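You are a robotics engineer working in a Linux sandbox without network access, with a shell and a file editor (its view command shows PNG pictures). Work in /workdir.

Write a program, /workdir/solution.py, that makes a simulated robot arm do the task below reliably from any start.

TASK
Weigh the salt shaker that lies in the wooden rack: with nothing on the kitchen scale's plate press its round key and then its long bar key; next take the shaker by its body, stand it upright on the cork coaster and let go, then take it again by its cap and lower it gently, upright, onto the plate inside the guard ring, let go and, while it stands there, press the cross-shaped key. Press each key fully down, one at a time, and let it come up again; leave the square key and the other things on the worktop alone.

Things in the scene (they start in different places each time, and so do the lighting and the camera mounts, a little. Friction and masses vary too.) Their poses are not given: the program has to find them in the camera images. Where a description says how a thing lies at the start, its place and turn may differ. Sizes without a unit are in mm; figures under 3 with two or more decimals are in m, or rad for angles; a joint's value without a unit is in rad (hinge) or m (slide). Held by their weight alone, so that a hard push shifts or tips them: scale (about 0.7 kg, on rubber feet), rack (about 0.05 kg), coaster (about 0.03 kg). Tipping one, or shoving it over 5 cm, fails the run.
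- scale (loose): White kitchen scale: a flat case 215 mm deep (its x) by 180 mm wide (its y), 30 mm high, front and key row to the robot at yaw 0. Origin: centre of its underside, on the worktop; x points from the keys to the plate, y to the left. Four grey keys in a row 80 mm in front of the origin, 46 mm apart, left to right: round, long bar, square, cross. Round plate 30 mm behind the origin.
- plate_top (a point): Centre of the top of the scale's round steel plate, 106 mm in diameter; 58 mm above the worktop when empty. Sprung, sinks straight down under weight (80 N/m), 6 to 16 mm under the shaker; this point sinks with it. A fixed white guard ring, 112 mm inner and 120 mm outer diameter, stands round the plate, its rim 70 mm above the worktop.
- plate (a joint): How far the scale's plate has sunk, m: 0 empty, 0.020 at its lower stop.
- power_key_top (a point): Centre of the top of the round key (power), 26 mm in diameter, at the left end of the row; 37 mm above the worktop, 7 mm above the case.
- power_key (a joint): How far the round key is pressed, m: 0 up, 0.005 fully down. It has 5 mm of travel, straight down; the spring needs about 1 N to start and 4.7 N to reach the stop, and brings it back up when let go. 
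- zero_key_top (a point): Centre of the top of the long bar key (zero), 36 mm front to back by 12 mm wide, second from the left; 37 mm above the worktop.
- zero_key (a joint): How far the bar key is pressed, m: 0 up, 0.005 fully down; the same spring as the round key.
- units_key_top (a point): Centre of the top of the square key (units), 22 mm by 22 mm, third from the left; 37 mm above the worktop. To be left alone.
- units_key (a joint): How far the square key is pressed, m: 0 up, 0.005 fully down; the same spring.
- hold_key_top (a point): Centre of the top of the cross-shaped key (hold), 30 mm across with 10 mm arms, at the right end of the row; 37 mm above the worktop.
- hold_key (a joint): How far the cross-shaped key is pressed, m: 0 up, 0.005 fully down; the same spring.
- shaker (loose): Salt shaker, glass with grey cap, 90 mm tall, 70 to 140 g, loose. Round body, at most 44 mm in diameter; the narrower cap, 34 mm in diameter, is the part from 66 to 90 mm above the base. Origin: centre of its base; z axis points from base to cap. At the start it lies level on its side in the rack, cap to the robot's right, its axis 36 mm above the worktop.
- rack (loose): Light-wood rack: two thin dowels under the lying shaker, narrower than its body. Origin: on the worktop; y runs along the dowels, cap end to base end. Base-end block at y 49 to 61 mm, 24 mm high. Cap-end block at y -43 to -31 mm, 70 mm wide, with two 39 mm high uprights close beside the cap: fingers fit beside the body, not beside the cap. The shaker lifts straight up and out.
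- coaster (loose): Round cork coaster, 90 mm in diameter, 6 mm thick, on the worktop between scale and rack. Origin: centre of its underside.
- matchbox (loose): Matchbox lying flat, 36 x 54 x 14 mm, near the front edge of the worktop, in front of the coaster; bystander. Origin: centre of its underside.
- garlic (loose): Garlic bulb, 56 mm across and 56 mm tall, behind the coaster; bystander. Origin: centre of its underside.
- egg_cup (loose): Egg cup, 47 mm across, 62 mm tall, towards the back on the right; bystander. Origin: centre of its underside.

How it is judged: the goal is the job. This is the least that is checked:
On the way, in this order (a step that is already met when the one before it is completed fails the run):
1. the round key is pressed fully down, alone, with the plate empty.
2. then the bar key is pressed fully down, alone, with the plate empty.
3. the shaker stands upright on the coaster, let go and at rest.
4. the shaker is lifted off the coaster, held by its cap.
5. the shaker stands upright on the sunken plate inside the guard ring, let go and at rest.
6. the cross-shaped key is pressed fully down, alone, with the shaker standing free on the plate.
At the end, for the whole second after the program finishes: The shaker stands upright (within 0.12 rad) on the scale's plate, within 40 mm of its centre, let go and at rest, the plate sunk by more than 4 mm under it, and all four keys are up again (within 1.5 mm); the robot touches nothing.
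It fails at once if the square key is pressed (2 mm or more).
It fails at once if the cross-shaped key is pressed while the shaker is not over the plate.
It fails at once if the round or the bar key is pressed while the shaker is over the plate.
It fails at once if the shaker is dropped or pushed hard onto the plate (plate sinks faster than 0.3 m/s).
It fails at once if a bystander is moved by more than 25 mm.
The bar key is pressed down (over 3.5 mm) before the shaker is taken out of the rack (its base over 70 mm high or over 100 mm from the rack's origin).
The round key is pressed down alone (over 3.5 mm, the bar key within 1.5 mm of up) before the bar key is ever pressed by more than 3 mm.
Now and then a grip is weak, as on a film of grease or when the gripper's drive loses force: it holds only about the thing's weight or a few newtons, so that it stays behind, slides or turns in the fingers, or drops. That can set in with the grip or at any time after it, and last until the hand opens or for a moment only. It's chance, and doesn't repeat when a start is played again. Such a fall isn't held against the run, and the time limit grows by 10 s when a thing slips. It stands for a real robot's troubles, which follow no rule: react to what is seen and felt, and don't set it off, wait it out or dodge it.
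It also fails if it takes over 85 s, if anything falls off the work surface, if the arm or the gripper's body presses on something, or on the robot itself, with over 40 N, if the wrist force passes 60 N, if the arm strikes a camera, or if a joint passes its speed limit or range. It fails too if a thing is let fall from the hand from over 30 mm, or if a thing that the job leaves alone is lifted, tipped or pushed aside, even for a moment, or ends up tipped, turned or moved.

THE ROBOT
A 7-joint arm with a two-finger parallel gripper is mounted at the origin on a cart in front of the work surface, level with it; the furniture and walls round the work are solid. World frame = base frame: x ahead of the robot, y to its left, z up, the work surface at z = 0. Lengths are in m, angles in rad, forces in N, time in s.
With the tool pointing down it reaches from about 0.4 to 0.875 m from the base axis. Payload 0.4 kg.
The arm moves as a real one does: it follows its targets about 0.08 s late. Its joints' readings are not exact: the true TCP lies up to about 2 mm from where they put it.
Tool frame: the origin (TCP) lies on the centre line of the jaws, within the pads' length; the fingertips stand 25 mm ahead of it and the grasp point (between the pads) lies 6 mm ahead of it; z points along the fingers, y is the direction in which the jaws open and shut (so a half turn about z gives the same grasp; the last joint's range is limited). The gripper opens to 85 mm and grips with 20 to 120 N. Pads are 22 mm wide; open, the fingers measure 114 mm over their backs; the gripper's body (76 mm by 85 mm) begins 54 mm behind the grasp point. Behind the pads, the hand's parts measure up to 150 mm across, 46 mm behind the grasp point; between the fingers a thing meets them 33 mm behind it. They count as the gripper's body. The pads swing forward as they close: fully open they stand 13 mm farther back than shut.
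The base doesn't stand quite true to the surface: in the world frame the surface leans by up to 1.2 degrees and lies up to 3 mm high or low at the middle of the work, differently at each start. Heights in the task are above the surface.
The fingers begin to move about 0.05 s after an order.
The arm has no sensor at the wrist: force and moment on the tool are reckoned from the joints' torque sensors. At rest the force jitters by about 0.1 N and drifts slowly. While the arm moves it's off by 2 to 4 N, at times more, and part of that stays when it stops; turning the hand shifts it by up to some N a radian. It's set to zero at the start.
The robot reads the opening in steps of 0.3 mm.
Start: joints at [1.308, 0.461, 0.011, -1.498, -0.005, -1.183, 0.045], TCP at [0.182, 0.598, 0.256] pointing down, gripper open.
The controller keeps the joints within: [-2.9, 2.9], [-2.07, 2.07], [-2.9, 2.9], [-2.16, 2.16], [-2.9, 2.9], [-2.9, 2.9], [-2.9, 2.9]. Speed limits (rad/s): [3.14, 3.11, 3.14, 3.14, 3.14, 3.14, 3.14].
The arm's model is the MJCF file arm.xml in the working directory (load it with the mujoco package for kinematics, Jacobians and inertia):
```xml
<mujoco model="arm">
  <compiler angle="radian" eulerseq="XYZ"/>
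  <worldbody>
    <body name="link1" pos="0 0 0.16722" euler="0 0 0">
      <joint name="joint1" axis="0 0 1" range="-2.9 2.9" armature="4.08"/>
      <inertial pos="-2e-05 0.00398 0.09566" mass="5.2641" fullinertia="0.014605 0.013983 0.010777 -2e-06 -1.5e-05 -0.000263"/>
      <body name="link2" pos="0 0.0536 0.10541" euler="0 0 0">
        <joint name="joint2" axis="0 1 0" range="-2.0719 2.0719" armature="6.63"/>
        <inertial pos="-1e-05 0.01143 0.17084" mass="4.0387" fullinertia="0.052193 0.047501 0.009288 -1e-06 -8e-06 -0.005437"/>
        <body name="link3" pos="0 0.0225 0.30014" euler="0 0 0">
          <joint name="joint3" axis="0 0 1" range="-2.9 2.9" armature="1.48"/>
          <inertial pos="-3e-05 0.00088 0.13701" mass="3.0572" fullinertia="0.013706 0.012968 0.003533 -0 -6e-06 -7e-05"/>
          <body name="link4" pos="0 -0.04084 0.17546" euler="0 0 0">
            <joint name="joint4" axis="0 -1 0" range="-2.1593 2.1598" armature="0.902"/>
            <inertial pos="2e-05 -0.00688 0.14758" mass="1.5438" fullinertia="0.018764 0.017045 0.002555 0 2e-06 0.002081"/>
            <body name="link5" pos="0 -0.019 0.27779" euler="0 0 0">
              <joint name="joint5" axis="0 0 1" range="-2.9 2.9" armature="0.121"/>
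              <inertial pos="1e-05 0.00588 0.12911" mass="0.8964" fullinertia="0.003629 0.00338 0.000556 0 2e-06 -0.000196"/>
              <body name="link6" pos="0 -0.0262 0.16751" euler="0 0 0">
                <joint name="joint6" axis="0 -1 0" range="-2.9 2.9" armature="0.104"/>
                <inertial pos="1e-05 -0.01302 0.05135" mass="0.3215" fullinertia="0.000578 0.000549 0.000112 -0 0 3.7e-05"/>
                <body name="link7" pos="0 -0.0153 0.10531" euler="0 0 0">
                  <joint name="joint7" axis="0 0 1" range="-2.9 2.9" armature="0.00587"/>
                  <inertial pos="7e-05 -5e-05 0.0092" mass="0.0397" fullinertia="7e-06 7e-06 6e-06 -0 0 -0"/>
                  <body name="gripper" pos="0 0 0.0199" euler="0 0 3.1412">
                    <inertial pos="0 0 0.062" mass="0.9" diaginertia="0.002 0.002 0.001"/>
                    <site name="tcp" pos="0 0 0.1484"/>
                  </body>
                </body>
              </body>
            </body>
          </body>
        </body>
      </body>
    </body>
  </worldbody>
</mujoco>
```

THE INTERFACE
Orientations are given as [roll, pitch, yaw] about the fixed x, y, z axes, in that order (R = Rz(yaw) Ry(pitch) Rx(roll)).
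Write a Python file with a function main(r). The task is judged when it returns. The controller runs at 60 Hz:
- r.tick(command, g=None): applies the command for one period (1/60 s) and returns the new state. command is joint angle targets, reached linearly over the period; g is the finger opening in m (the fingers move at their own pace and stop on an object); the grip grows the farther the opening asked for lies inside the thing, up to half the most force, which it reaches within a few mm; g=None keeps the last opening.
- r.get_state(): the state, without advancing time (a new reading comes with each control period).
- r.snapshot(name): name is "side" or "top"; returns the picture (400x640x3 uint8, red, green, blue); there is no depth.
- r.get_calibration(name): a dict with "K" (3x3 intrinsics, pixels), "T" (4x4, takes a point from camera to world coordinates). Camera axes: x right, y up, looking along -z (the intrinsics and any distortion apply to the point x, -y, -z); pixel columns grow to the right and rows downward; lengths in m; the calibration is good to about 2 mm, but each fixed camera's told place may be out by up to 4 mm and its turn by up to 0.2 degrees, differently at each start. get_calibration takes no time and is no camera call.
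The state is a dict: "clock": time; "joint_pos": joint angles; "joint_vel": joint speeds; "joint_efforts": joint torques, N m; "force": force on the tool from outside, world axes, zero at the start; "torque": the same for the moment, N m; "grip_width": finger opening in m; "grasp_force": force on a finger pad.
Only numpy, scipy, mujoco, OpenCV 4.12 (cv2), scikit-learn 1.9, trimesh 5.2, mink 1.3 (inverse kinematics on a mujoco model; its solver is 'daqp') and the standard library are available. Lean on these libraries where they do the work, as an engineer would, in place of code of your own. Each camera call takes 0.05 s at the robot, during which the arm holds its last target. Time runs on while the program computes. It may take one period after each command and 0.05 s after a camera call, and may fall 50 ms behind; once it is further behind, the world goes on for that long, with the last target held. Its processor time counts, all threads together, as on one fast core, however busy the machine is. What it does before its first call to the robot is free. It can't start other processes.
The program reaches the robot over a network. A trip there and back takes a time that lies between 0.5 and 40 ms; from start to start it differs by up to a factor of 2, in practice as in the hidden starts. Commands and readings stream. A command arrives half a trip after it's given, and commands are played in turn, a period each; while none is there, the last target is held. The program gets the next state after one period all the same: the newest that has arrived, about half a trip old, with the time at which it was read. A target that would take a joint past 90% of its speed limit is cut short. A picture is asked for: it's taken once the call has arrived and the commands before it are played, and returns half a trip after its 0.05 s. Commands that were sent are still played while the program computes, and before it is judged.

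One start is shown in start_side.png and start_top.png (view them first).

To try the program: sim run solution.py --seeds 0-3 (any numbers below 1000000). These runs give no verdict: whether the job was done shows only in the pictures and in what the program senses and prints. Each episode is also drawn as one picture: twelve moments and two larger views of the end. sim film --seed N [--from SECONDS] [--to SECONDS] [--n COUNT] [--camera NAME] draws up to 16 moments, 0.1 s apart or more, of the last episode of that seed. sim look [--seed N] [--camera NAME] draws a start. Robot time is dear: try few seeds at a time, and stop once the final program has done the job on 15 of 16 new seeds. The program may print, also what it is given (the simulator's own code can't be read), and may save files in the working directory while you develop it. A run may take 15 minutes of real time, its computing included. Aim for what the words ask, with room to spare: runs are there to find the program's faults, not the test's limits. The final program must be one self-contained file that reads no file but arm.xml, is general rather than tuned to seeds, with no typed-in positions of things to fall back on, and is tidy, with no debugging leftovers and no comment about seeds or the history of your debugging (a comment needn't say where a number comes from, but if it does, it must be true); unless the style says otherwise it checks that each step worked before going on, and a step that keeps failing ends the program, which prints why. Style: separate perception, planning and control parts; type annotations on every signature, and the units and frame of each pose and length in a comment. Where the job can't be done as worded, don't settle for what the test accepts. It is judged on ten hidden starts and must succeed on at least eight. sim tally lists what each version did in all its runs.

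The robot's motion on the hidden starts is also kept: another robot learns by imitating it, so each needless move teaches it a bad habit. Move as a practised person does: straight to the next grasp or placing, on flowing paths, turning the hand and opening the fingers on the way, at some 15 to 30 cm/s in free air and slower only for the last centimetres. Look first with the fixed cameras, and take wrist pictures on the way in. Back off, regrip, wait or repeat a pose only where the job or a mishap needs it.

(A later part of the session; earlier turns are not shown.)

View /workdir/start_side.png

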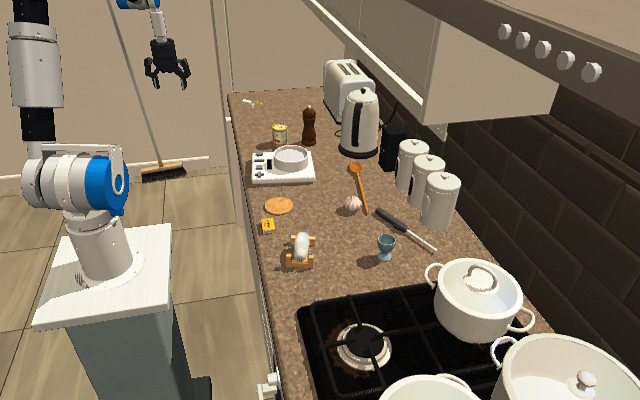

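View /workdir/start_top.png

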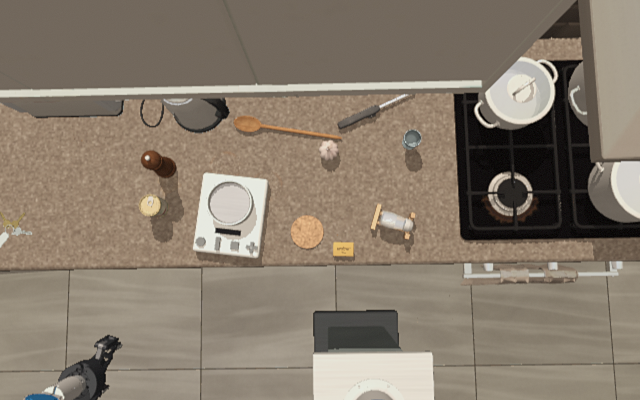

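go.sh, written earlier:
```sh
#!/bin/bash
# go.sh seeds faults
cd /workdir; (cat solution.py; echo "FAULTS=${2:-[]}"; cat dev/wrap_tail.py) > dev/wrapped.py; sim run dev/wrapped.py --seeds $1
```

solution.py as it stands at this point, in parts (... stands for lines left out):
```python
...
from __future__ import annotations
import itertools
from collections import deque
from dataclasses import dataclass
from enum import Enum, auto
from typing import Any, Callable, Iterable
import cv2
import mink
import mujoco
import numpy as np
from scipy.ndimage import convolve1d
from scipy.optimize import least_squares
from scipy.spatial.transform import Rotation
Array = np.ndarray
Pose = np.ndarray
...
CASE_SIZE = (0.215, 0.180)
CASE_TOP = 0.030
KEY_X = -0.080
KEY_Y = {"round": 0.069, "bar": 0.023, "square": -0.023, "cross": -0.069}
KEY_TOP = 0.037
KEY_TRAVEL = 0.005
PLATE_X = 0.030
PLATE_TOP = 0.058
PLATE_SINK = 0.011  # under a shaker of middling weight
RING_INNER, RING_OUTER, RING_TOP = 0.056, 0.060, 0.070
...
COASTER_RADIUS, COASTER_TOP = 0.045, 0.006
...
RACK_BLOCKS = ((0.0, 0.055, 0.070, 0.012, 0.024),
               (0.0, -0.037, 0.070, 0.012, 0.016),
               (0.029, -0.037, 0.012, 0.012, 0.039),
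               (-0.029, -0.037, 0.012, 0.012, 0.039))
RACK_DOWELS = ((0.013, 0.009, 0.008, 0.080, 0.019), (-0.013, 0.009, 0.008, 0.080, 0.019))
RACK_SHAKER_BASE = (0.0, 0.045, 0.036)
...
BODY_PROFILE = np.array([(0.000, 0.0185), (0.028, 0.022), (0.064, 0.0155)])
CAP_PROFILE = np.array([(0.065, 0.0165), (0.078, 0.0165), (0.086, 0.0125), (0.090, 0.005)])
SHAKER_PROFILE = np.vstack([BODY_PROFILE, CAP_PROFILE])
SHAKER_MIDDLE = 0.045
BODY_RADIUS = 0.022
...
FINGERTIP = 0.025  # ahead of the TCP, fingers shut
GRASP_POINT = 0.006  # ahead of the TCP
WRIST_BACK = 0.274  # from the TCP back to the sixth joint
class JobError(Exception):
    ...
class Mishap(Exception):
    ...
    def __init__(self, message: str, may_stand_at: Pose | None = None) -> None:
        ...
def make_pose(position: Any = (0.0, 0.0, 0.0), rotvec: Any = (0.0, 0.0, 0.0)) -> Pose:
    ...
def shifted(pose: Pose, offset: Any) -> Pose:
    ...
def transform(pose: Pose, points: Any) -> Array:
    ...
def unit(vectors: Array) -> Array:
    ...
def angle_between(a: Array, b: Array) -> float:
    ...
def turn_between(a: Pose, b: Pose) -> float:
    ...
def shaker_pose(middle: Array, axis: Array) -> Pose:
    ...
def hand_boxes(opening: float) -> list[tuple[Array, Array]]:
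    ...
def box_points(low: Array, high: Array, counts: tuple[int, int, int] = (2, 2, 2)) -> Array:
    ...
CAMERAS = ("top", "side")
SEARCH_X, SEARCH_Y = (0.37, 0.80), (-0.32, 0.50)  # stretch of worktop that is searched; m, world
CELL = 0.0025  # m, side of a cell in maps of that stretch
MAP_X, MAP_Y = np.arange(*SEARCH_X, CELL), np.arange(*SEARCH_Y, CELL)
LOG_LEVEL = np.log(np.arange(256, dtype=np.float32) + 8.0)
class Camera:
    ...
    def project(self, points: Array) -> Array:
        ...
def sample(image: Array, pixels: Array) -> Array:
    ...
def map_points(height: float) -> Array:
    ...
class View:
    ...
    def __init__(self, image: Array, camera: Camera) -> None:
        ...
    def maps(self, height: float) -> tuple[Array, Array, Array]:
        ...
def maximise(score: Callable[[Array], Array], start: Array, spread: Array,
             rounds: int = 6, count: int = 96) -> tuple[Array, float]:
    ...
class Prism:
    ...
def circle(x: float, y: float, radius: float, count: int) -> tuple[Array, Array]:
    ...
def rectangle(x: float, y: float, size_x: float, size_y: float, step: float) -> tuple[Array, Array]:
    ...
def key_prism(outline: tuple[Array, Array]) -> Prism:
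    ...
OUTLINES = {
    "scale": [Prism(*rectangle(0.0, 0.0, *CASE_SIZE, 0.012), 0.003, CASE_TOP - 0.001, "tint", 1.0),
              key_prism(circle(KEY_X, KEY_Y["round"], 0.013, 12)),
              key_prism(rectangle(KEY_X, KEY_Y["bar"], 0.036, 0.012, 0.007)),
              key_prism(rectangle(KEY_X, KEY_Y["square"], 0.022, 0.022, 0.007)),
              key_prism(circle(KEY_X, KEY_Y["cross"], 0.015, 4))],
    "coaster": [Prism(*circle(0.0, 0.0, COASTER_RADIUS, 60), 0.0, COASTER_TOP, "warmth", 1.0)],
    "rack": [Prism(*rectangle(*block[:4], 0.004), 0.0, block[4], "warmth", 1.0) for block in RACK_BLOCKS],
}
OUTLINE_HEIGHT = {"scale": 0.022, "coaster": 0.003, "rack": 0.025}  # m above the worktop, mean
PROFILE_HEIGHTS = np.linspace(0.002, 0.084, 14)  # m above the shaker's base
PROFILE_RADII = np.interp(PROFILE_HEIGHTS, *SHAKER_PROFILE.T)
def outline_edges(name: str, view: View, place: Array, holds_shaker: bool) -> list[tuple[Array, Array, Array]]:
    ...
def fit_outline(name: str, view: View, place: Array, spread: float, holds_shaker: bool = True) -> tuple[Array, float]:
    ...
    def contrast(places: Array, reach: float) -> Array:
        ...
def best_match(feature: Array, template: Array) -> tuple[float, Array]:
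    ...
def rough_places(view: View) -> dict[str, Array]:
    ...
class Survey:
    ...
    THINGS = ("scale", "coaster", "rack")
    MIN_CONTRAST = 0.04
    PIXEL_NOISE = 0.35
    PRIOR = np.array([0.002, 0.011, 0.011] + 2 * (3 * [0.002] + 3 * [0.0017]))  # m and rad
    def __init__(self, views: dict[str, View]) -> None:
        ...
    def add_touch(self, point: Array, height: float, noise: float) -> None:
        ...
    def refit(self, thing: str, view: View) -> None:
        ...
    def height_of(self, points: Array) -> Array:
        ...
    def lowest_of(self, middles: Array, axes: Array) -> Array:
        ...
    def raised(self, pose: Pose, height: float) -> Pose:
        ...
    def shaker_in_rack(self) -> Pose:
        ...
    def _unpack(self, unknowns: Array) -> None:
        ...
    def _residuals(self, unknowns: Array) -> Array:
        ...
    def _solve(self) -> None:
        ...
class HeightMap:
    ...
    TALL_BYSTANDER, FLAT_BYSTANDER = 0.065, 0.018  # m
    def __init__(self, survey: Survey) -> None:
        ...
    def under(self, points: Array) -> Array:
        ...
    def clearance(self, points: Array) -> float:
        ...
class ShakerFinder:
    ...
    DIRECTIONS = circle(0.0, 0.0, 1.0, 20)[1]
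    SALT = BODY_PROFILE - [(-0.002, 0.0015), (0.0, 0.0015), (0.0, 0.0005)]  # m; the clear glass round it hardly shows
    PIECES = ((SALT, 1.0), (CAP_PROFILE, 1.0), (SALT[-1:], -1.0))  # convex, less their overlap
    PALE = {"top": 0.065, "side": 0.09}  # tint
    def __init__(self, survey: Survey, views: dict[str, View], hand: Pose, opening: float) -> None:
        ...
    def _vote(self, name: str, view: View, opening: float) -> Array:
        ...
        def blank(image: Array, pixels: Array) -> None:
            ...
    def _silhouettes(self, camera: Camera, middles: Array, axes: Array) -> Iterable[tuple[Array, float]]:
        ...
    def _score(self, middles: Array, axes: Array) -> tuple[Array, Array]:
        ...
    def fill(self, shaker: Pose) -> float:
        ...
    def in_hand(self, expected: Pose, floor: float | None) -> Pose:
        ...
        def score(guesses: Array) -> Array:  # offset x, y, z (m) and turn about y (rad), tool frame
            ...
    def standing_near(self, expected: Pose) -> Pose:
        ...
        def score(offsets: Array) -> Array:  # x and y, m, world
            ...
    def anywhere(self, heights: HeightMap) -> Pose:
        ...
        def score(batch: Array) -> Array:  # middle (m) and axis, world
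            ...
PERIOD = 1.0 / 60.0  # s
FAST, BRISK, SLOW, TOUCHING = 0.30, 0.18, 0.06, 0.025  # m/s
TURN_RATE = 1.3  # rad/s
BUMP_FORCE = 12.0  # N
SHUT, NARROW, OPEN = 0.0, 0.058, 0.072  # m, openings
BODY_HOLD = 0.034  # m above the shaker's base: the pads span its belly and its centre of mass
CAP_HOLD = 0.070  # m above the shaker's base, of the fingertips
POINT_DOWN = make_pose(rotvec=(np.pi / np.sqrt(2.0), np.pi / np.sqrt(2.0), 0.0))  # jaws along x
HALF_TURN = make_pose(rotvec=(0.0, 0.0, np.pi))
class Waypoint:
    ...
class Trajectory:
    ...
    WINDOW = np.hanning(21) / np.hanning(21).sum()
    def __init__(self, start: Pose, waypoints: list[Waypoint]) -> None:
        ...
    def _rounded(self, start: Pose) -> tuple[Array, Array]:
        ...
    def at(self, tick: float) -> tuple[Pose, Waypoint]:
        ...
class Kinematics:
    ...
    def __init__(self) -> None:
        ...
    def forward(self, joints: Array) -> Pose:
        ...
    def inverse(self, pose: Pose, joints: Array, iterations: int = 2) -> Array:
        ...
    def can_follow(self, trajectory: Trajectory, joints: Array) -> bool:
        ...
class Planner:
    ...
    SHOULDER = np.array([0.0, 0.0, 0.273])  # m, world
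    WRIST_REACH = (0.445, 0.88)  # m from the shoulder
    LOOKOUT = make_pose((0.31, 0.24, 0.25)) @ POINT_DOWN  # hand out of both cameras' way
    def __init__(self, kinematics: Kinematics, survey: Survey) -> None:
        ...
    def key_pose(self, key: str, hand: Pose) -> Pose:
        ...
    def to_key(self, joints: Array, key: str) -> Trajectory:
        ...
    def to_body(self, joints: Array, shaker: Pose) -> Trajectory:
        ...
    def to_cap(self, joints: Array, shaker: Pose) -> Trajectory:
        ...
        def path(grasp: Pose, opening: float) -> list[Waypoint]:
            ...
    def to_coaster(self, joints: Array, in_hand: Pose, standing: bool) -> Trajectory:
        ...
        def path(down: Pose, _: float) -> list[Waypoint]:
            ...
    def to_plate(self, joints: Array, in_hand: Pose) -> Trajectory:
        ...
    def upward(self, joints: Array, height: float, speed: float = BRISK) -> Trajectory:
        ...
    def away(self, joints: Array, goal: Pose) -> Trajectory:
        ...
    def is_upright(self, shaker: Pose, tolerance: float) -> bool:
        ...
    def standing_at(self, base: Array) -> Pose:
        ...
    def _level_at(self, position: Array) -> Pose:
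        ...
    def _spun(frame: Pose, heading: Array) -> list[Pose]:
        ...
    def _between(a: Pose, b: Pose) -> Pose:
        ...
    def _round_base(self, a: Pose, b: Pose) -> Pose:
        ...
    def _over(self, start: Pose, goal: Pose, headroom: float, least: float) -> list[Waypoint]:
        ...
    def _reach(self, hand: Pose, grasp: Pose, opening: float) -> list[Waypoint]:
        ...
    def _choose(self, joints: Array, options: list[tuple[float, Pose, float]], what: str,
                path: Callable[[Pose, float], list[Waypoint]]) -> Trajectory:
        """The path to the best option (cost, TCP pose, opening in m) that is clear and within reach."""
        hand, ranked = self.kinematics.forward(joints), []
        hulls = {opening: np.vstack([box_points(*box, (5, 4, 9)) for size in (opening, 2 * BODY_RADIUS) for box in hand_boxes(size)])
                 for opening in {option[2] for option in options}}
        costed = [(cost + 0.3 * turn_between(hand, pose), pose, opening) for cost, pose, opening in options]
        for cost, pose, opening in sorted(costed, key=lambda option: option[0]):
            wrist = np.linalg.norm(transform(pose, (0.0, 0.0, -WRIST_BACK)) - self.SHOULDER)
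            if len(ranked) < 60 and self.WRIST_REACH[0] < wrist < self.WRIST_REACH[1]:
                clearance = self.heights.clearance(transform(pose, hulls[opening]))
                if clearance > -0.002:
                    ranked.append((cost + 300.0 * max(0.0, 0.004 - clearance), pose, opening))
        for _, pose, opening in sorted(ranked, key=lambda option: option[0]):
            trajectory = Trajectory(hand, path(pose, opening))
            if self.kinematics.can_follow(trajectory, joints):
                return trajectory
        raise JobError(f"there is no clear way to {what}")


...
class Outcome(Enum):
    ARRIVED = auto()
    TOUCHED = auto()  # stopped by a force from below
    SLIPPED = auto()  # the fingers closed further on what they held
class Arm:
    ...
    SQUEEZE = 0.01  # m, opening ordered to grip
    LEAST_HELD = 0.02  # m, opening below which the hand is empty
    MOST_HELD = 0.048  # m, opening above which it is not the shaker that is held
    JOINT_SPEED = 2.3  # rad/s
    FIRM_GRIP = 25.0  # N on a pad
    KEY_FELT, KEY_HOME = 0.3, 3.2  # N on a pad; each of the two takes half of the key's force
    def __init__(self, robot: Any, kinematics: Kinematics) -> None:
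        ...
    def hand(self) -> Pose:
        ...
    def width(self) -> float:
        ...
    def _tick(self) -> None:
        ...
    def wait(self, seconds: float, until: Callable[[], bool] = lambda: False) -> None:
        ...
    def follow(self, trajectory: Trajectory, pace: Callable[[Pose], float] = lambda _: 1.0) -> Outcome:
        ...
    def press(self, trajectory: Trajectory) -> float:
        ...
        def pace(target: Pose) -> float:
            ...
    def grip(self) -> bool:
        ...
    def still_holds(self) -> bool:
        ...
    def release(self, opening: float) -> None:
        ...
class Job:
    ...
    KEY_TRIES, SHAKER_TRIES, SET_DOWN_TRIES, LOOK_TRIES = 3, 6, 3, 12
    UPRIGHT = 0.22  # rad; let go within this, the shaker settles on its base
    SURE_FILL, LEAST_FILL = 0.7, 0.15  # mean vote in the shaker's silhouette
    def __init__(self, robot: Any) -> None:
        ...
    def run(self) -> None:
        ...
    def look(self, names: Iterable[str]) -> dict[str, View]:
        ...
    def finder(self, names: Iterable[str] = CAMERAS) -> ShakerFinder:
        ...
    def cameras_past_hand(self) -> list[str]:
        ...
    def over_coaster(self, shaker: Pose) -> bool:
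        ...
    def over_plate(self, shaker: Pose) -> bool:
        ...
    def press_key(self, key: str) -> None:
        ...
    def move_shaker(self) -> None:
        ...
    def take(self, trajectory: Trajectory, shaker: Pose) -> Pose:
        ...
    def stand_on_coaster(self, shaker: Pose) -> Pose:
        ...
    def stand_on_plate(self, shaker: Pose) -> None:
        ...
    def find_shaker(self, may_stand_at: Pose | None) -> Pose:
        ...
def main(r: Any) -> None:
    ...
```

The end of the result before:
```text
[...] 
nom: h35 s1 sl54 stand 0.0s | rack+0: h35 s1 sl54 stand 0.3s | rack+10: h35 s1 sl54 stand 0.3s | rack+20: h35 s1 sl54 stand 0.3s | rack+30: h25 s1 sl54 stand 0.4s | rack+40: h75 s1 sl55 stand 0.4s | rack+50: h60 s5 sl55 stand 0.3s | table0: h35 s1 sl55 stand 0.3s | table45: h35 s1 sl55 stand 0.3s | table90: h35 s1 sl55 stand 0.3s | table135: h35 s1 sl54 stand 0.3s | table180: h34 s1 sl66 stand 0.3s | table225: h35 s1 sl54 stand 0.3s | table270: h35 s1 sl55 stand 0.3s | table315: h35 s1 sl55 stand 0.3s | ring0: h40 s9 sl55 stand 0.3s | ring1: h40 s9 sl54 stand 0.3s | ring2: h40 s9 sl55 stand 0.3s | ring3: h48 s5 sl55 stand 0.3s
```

```bash
cd /workdir; python - <<'E'
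s=open('solution.py').read()
def rep(a,b,n=1):
    global s
    assert s.count(a)>=1,a
    s=s.replace(a,b)
rep("    LOOKOUT =","    WRIST_MAX_X = 0.72  # m, world; keeps the wrist in front of the wall cupboard and the tall things under it\n    LOOKOUT =")
rep('''            wrist = np.linalg.norm(transform(pose, (0.0, 0.0, -WRIST_BACK)) - self.SHOULDER)
            if len(ranked) < 60 and self.WRIST_REACH[0] < wrist < self.WRIST_REACH[1]:
''','''            wrist = transform(pose, (0.0, 0.0, -WRIST_BACK))
            in_reach = self.WRIST_REACH[0] < np.linalg.norm(wrist - self.SHOULDER) < self.WRIST_REACH[1]
            if len(ranked) < 60 and in_reach and wrist[0] < self.WRIST_MAX_X:
''')
open('solution.py','w').write(s)
E
mv dev/log/r*.pkl dev/log/old
dev/go.sh 23-23 "[(1,0.7,.14,.0048)]"; dev/go.sh 26-27 "[(1,0.75,.25,.0036)]"; dev/go.sh 28-29 "[(2,1.05,.3,.012)]";  dev/go.sh 30-31 "[(2,1.35,.3,.012)]"
```

```text
seed 23: ran (35.49 s, 0.19 s of it while the program computed)
  peaks (forces smoothed over 0.04 s; joint_speed as a share of its limit): {'wrist_N': 11.63, 'joint_speed': 0.77}
  printed:
    round key pressed, 4.7 mm of travel felt
    bar key pressed, 5.1 mm of travel felt
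    FAULT 0 8.38
    the shaker slipped out of the hand; looking for it
    shaker found at [0.589 0.335 0.038], axis [-0.35 -0.93 -0.14], fill 0.94
    the shaker has moved in the hand, 2.81 rad of tilt
    the shaker was laid down for a better hold; looking for it
    shaker found at [0.531 0.062 0.032], axis [ 0.65  0.75 -0.05], fill 0.94
    shaker on the coaster, let go at 0.02 rad of tilt
    shaker on the plate, seen with fill 0.61
    cross key pressed, 5.0 mm of travel felt
    done
    dev/log/r9218511483.pkl
seed 23 drawn, picture: /workdir/pics/film_30_23.png
1 run
seed 26: ran (23.68 s, 0.12 s of it while the program computed)
  peaks (forces smoothed over 0.04 s; joint_speed as a share of its limit): {'wrist_N': 12.56, 'joint_speed': 0.74}
  printed:
    round key pressed, 5.0 mm of travel felt
    bar key pressed, 4.9 mm of travel felt
    FAULT 0 7.15
    the shaker slipped out of the hand; looking for it
    shaker found at [ 0.504 -0.058  0.039], axis [ 0.98  0.16 -0.07], fill 0.97
    shaker on the coaster, let go at 0.00 rad of tilt
    shaker on the plate, seen with fill 0.51
    cross key pressed, 5.1 mm of travel felt
    done
    dev/log/r9218680094.pkl
seed 27: ran (23.64 s, 0.19 s of it while the program computed)
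  peaks (forces smoothed over 0.04 s; joint_speed as a share of its limit): {'wrist_N': 12.94, 'joint_speed': 0.64}
  printed:
    round key pressed, 4.9 mm of travel felt
    bar key pressed, 5.1 mm of travel felt
    FAULT 0 8.11
    the shaker slipped out of the hand; looking for it
    shaker found at [0.544 0.341 0.037], axis [-0.32 -0.95  0.01], fill 0.95
    shaker on the coaster, let go at 0.06 rad of tilt
    shaker on the plate, seen with fill 0.50
    cross key pressed, 4.7 mm of travel felt
    done
    dev/log/r9218672841.pkl
seed 26 drawn, picture: /workdir/pics/film_32_26.png
seed 27 drawn, picture: /workdir/pics/film_32_27.png
2 run
seed 28: ran (27.97 s, 0.17 s of it while the program computed)
  peaks (forces smoothed over 0.04 s; joint_speed as a share of its limit): {'wrist_N': 10.71, 'joint_speed': 0.73}
  printed:
    round key pressed, 5.1 mm of travel felt
    bar key pressed, 5.0 mm of travel felt
    shaker on the coaster, let go at 0.06 rad of tilt
    FAULT 0 11.87
    the cap slipped out of the hand; looking for it
    shaker found at [0.578 0.14  0.036], axis [-0.41 -0.91 -0.07], fill 0.96
    shaker on the coaster, let go at 0.03 rad of tilt
    shaker on the plate, seen with fill 0.61
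    cross key pressed, 5.0 mm of travel felt
    done
    dev/log/r9218875597.pkl
seed 29: ran (33.37 s, 0.25 s of it while the program computed)
  peaks (forces smoothed over 0.04 s; joint_speed as a share of its limit): {'wrist_N': 10.25, 'joint_speed': 0.73}
  printed:
    round key pressed, 5.1 mm of travel felt
    bar key pressed, 5.2 mm of travel felt
    the shaker has moved in the hand, 2.77 rad of tilt
    the shaker was laid down for a better hold; looking for it
    shaker found at [0.515 0.166 0.019], axis [ 0.15 -0.99  0.07], fill 0.93
    FAULT 0 18.06
    the shaker slipped out of the hand; looking for it
    shaker found at [0.538 0.063 0.027], axis [-0.21  0.98  0.02], fill 0.89
    shaker on the coaster, let go at 0.02 rad of tilt
    shaker on the plate, seen with fill 0.59
    cross key pressed, 4.9 mm of travel felt
    done
    dev/log/r9218935561.pkl
seed 28 drawn, picture: /workdir/pics/film_34_28.png
seed 29 drawn, picture: /workdir/pics/film_34_29.png
2 run
seed 30: ran (20.86 s, 0.23 s of it while the program computed)
  peaks (forces smoothed over 0.04 s; joint_speed as a share of its limit): {'wrist_N': 12.66, 'joint_speed': 0.73}
  printed:
    round key pressed, 4.9 mm of travel felt
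    bar key pressed, 4.6 mm of travel felt
    shaker on the coaster, let go at 0.01 rad of tilt
    FAULT 0 11.57
    the cap slipped out of the hand; looking for it
    shaker found at [0.541 0.352 0.045], axis [-0.09  0.24  0.97], fill 0.85
    the shaker stands on the plate
    cross key pressed, 5.2 mm of travel felt
    done
    dev/log/r9219136758.pkl
seed 31: ran (59.53 s, 0.99 s of it while the program computed)
  peaks (forces smoothed over 0.04 s; joint_speed as a share of its limit): {'wrist_N': 32.31, 'joint_speed': 0.69}
  printed:
    round key pressed, 5.1 mm of travel felt
    bar key pressed, 5.1 mm of travel felt
    shaker on the coaster, let go at 0.01 rad of tilt
    FAULT 0 12.82
    the cap slipped out of the hand; looking for it
    shaker found at [ 0.591 -0.066  0.086], axis [-0.09 -0.93 -0.35], fill 0.57
    the hand met something on its way to the shaker; looking for it
    shaker found at [ 0.588 -0.072  0.093], axis [-0.   -0.88 -0.47], fill 0.65
    the shaker has moved in the hand, 0.76 rad of tilt
    the shaker has moved in the hand, 0.35 rad of tilt
    the shaker has moved in the hand, 0.41 rad of tilt
    the shaker will not stay upright in the hand; looking for it
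    shaker found at [0.358 0.254 0.017], axis [ 0.7   0.71 -0.02], fill 0.80
    the fingers did not close on the shaker; looking for it
    shaker found at [0.501 0.126 0.005], axis [ 0.   -0.04  1.  ], fill 0.85
    the cap slipped out of the hand; looking for it
    shaker found at [0.505 0.122 0.006], axis [-0.1   0.06  0.99], fill 0.95
    shaker on the plate, seen with fill 0.63
    cross key pressed, 5.0 mm of travel felt
    done
    dev/log/r9219373761.pkl
seed 30 drawn, picture: /workdir/pics/film_36_30.png
seed 31 drawn, picture: /workdir/pics/film_36_31.png
2 run
```

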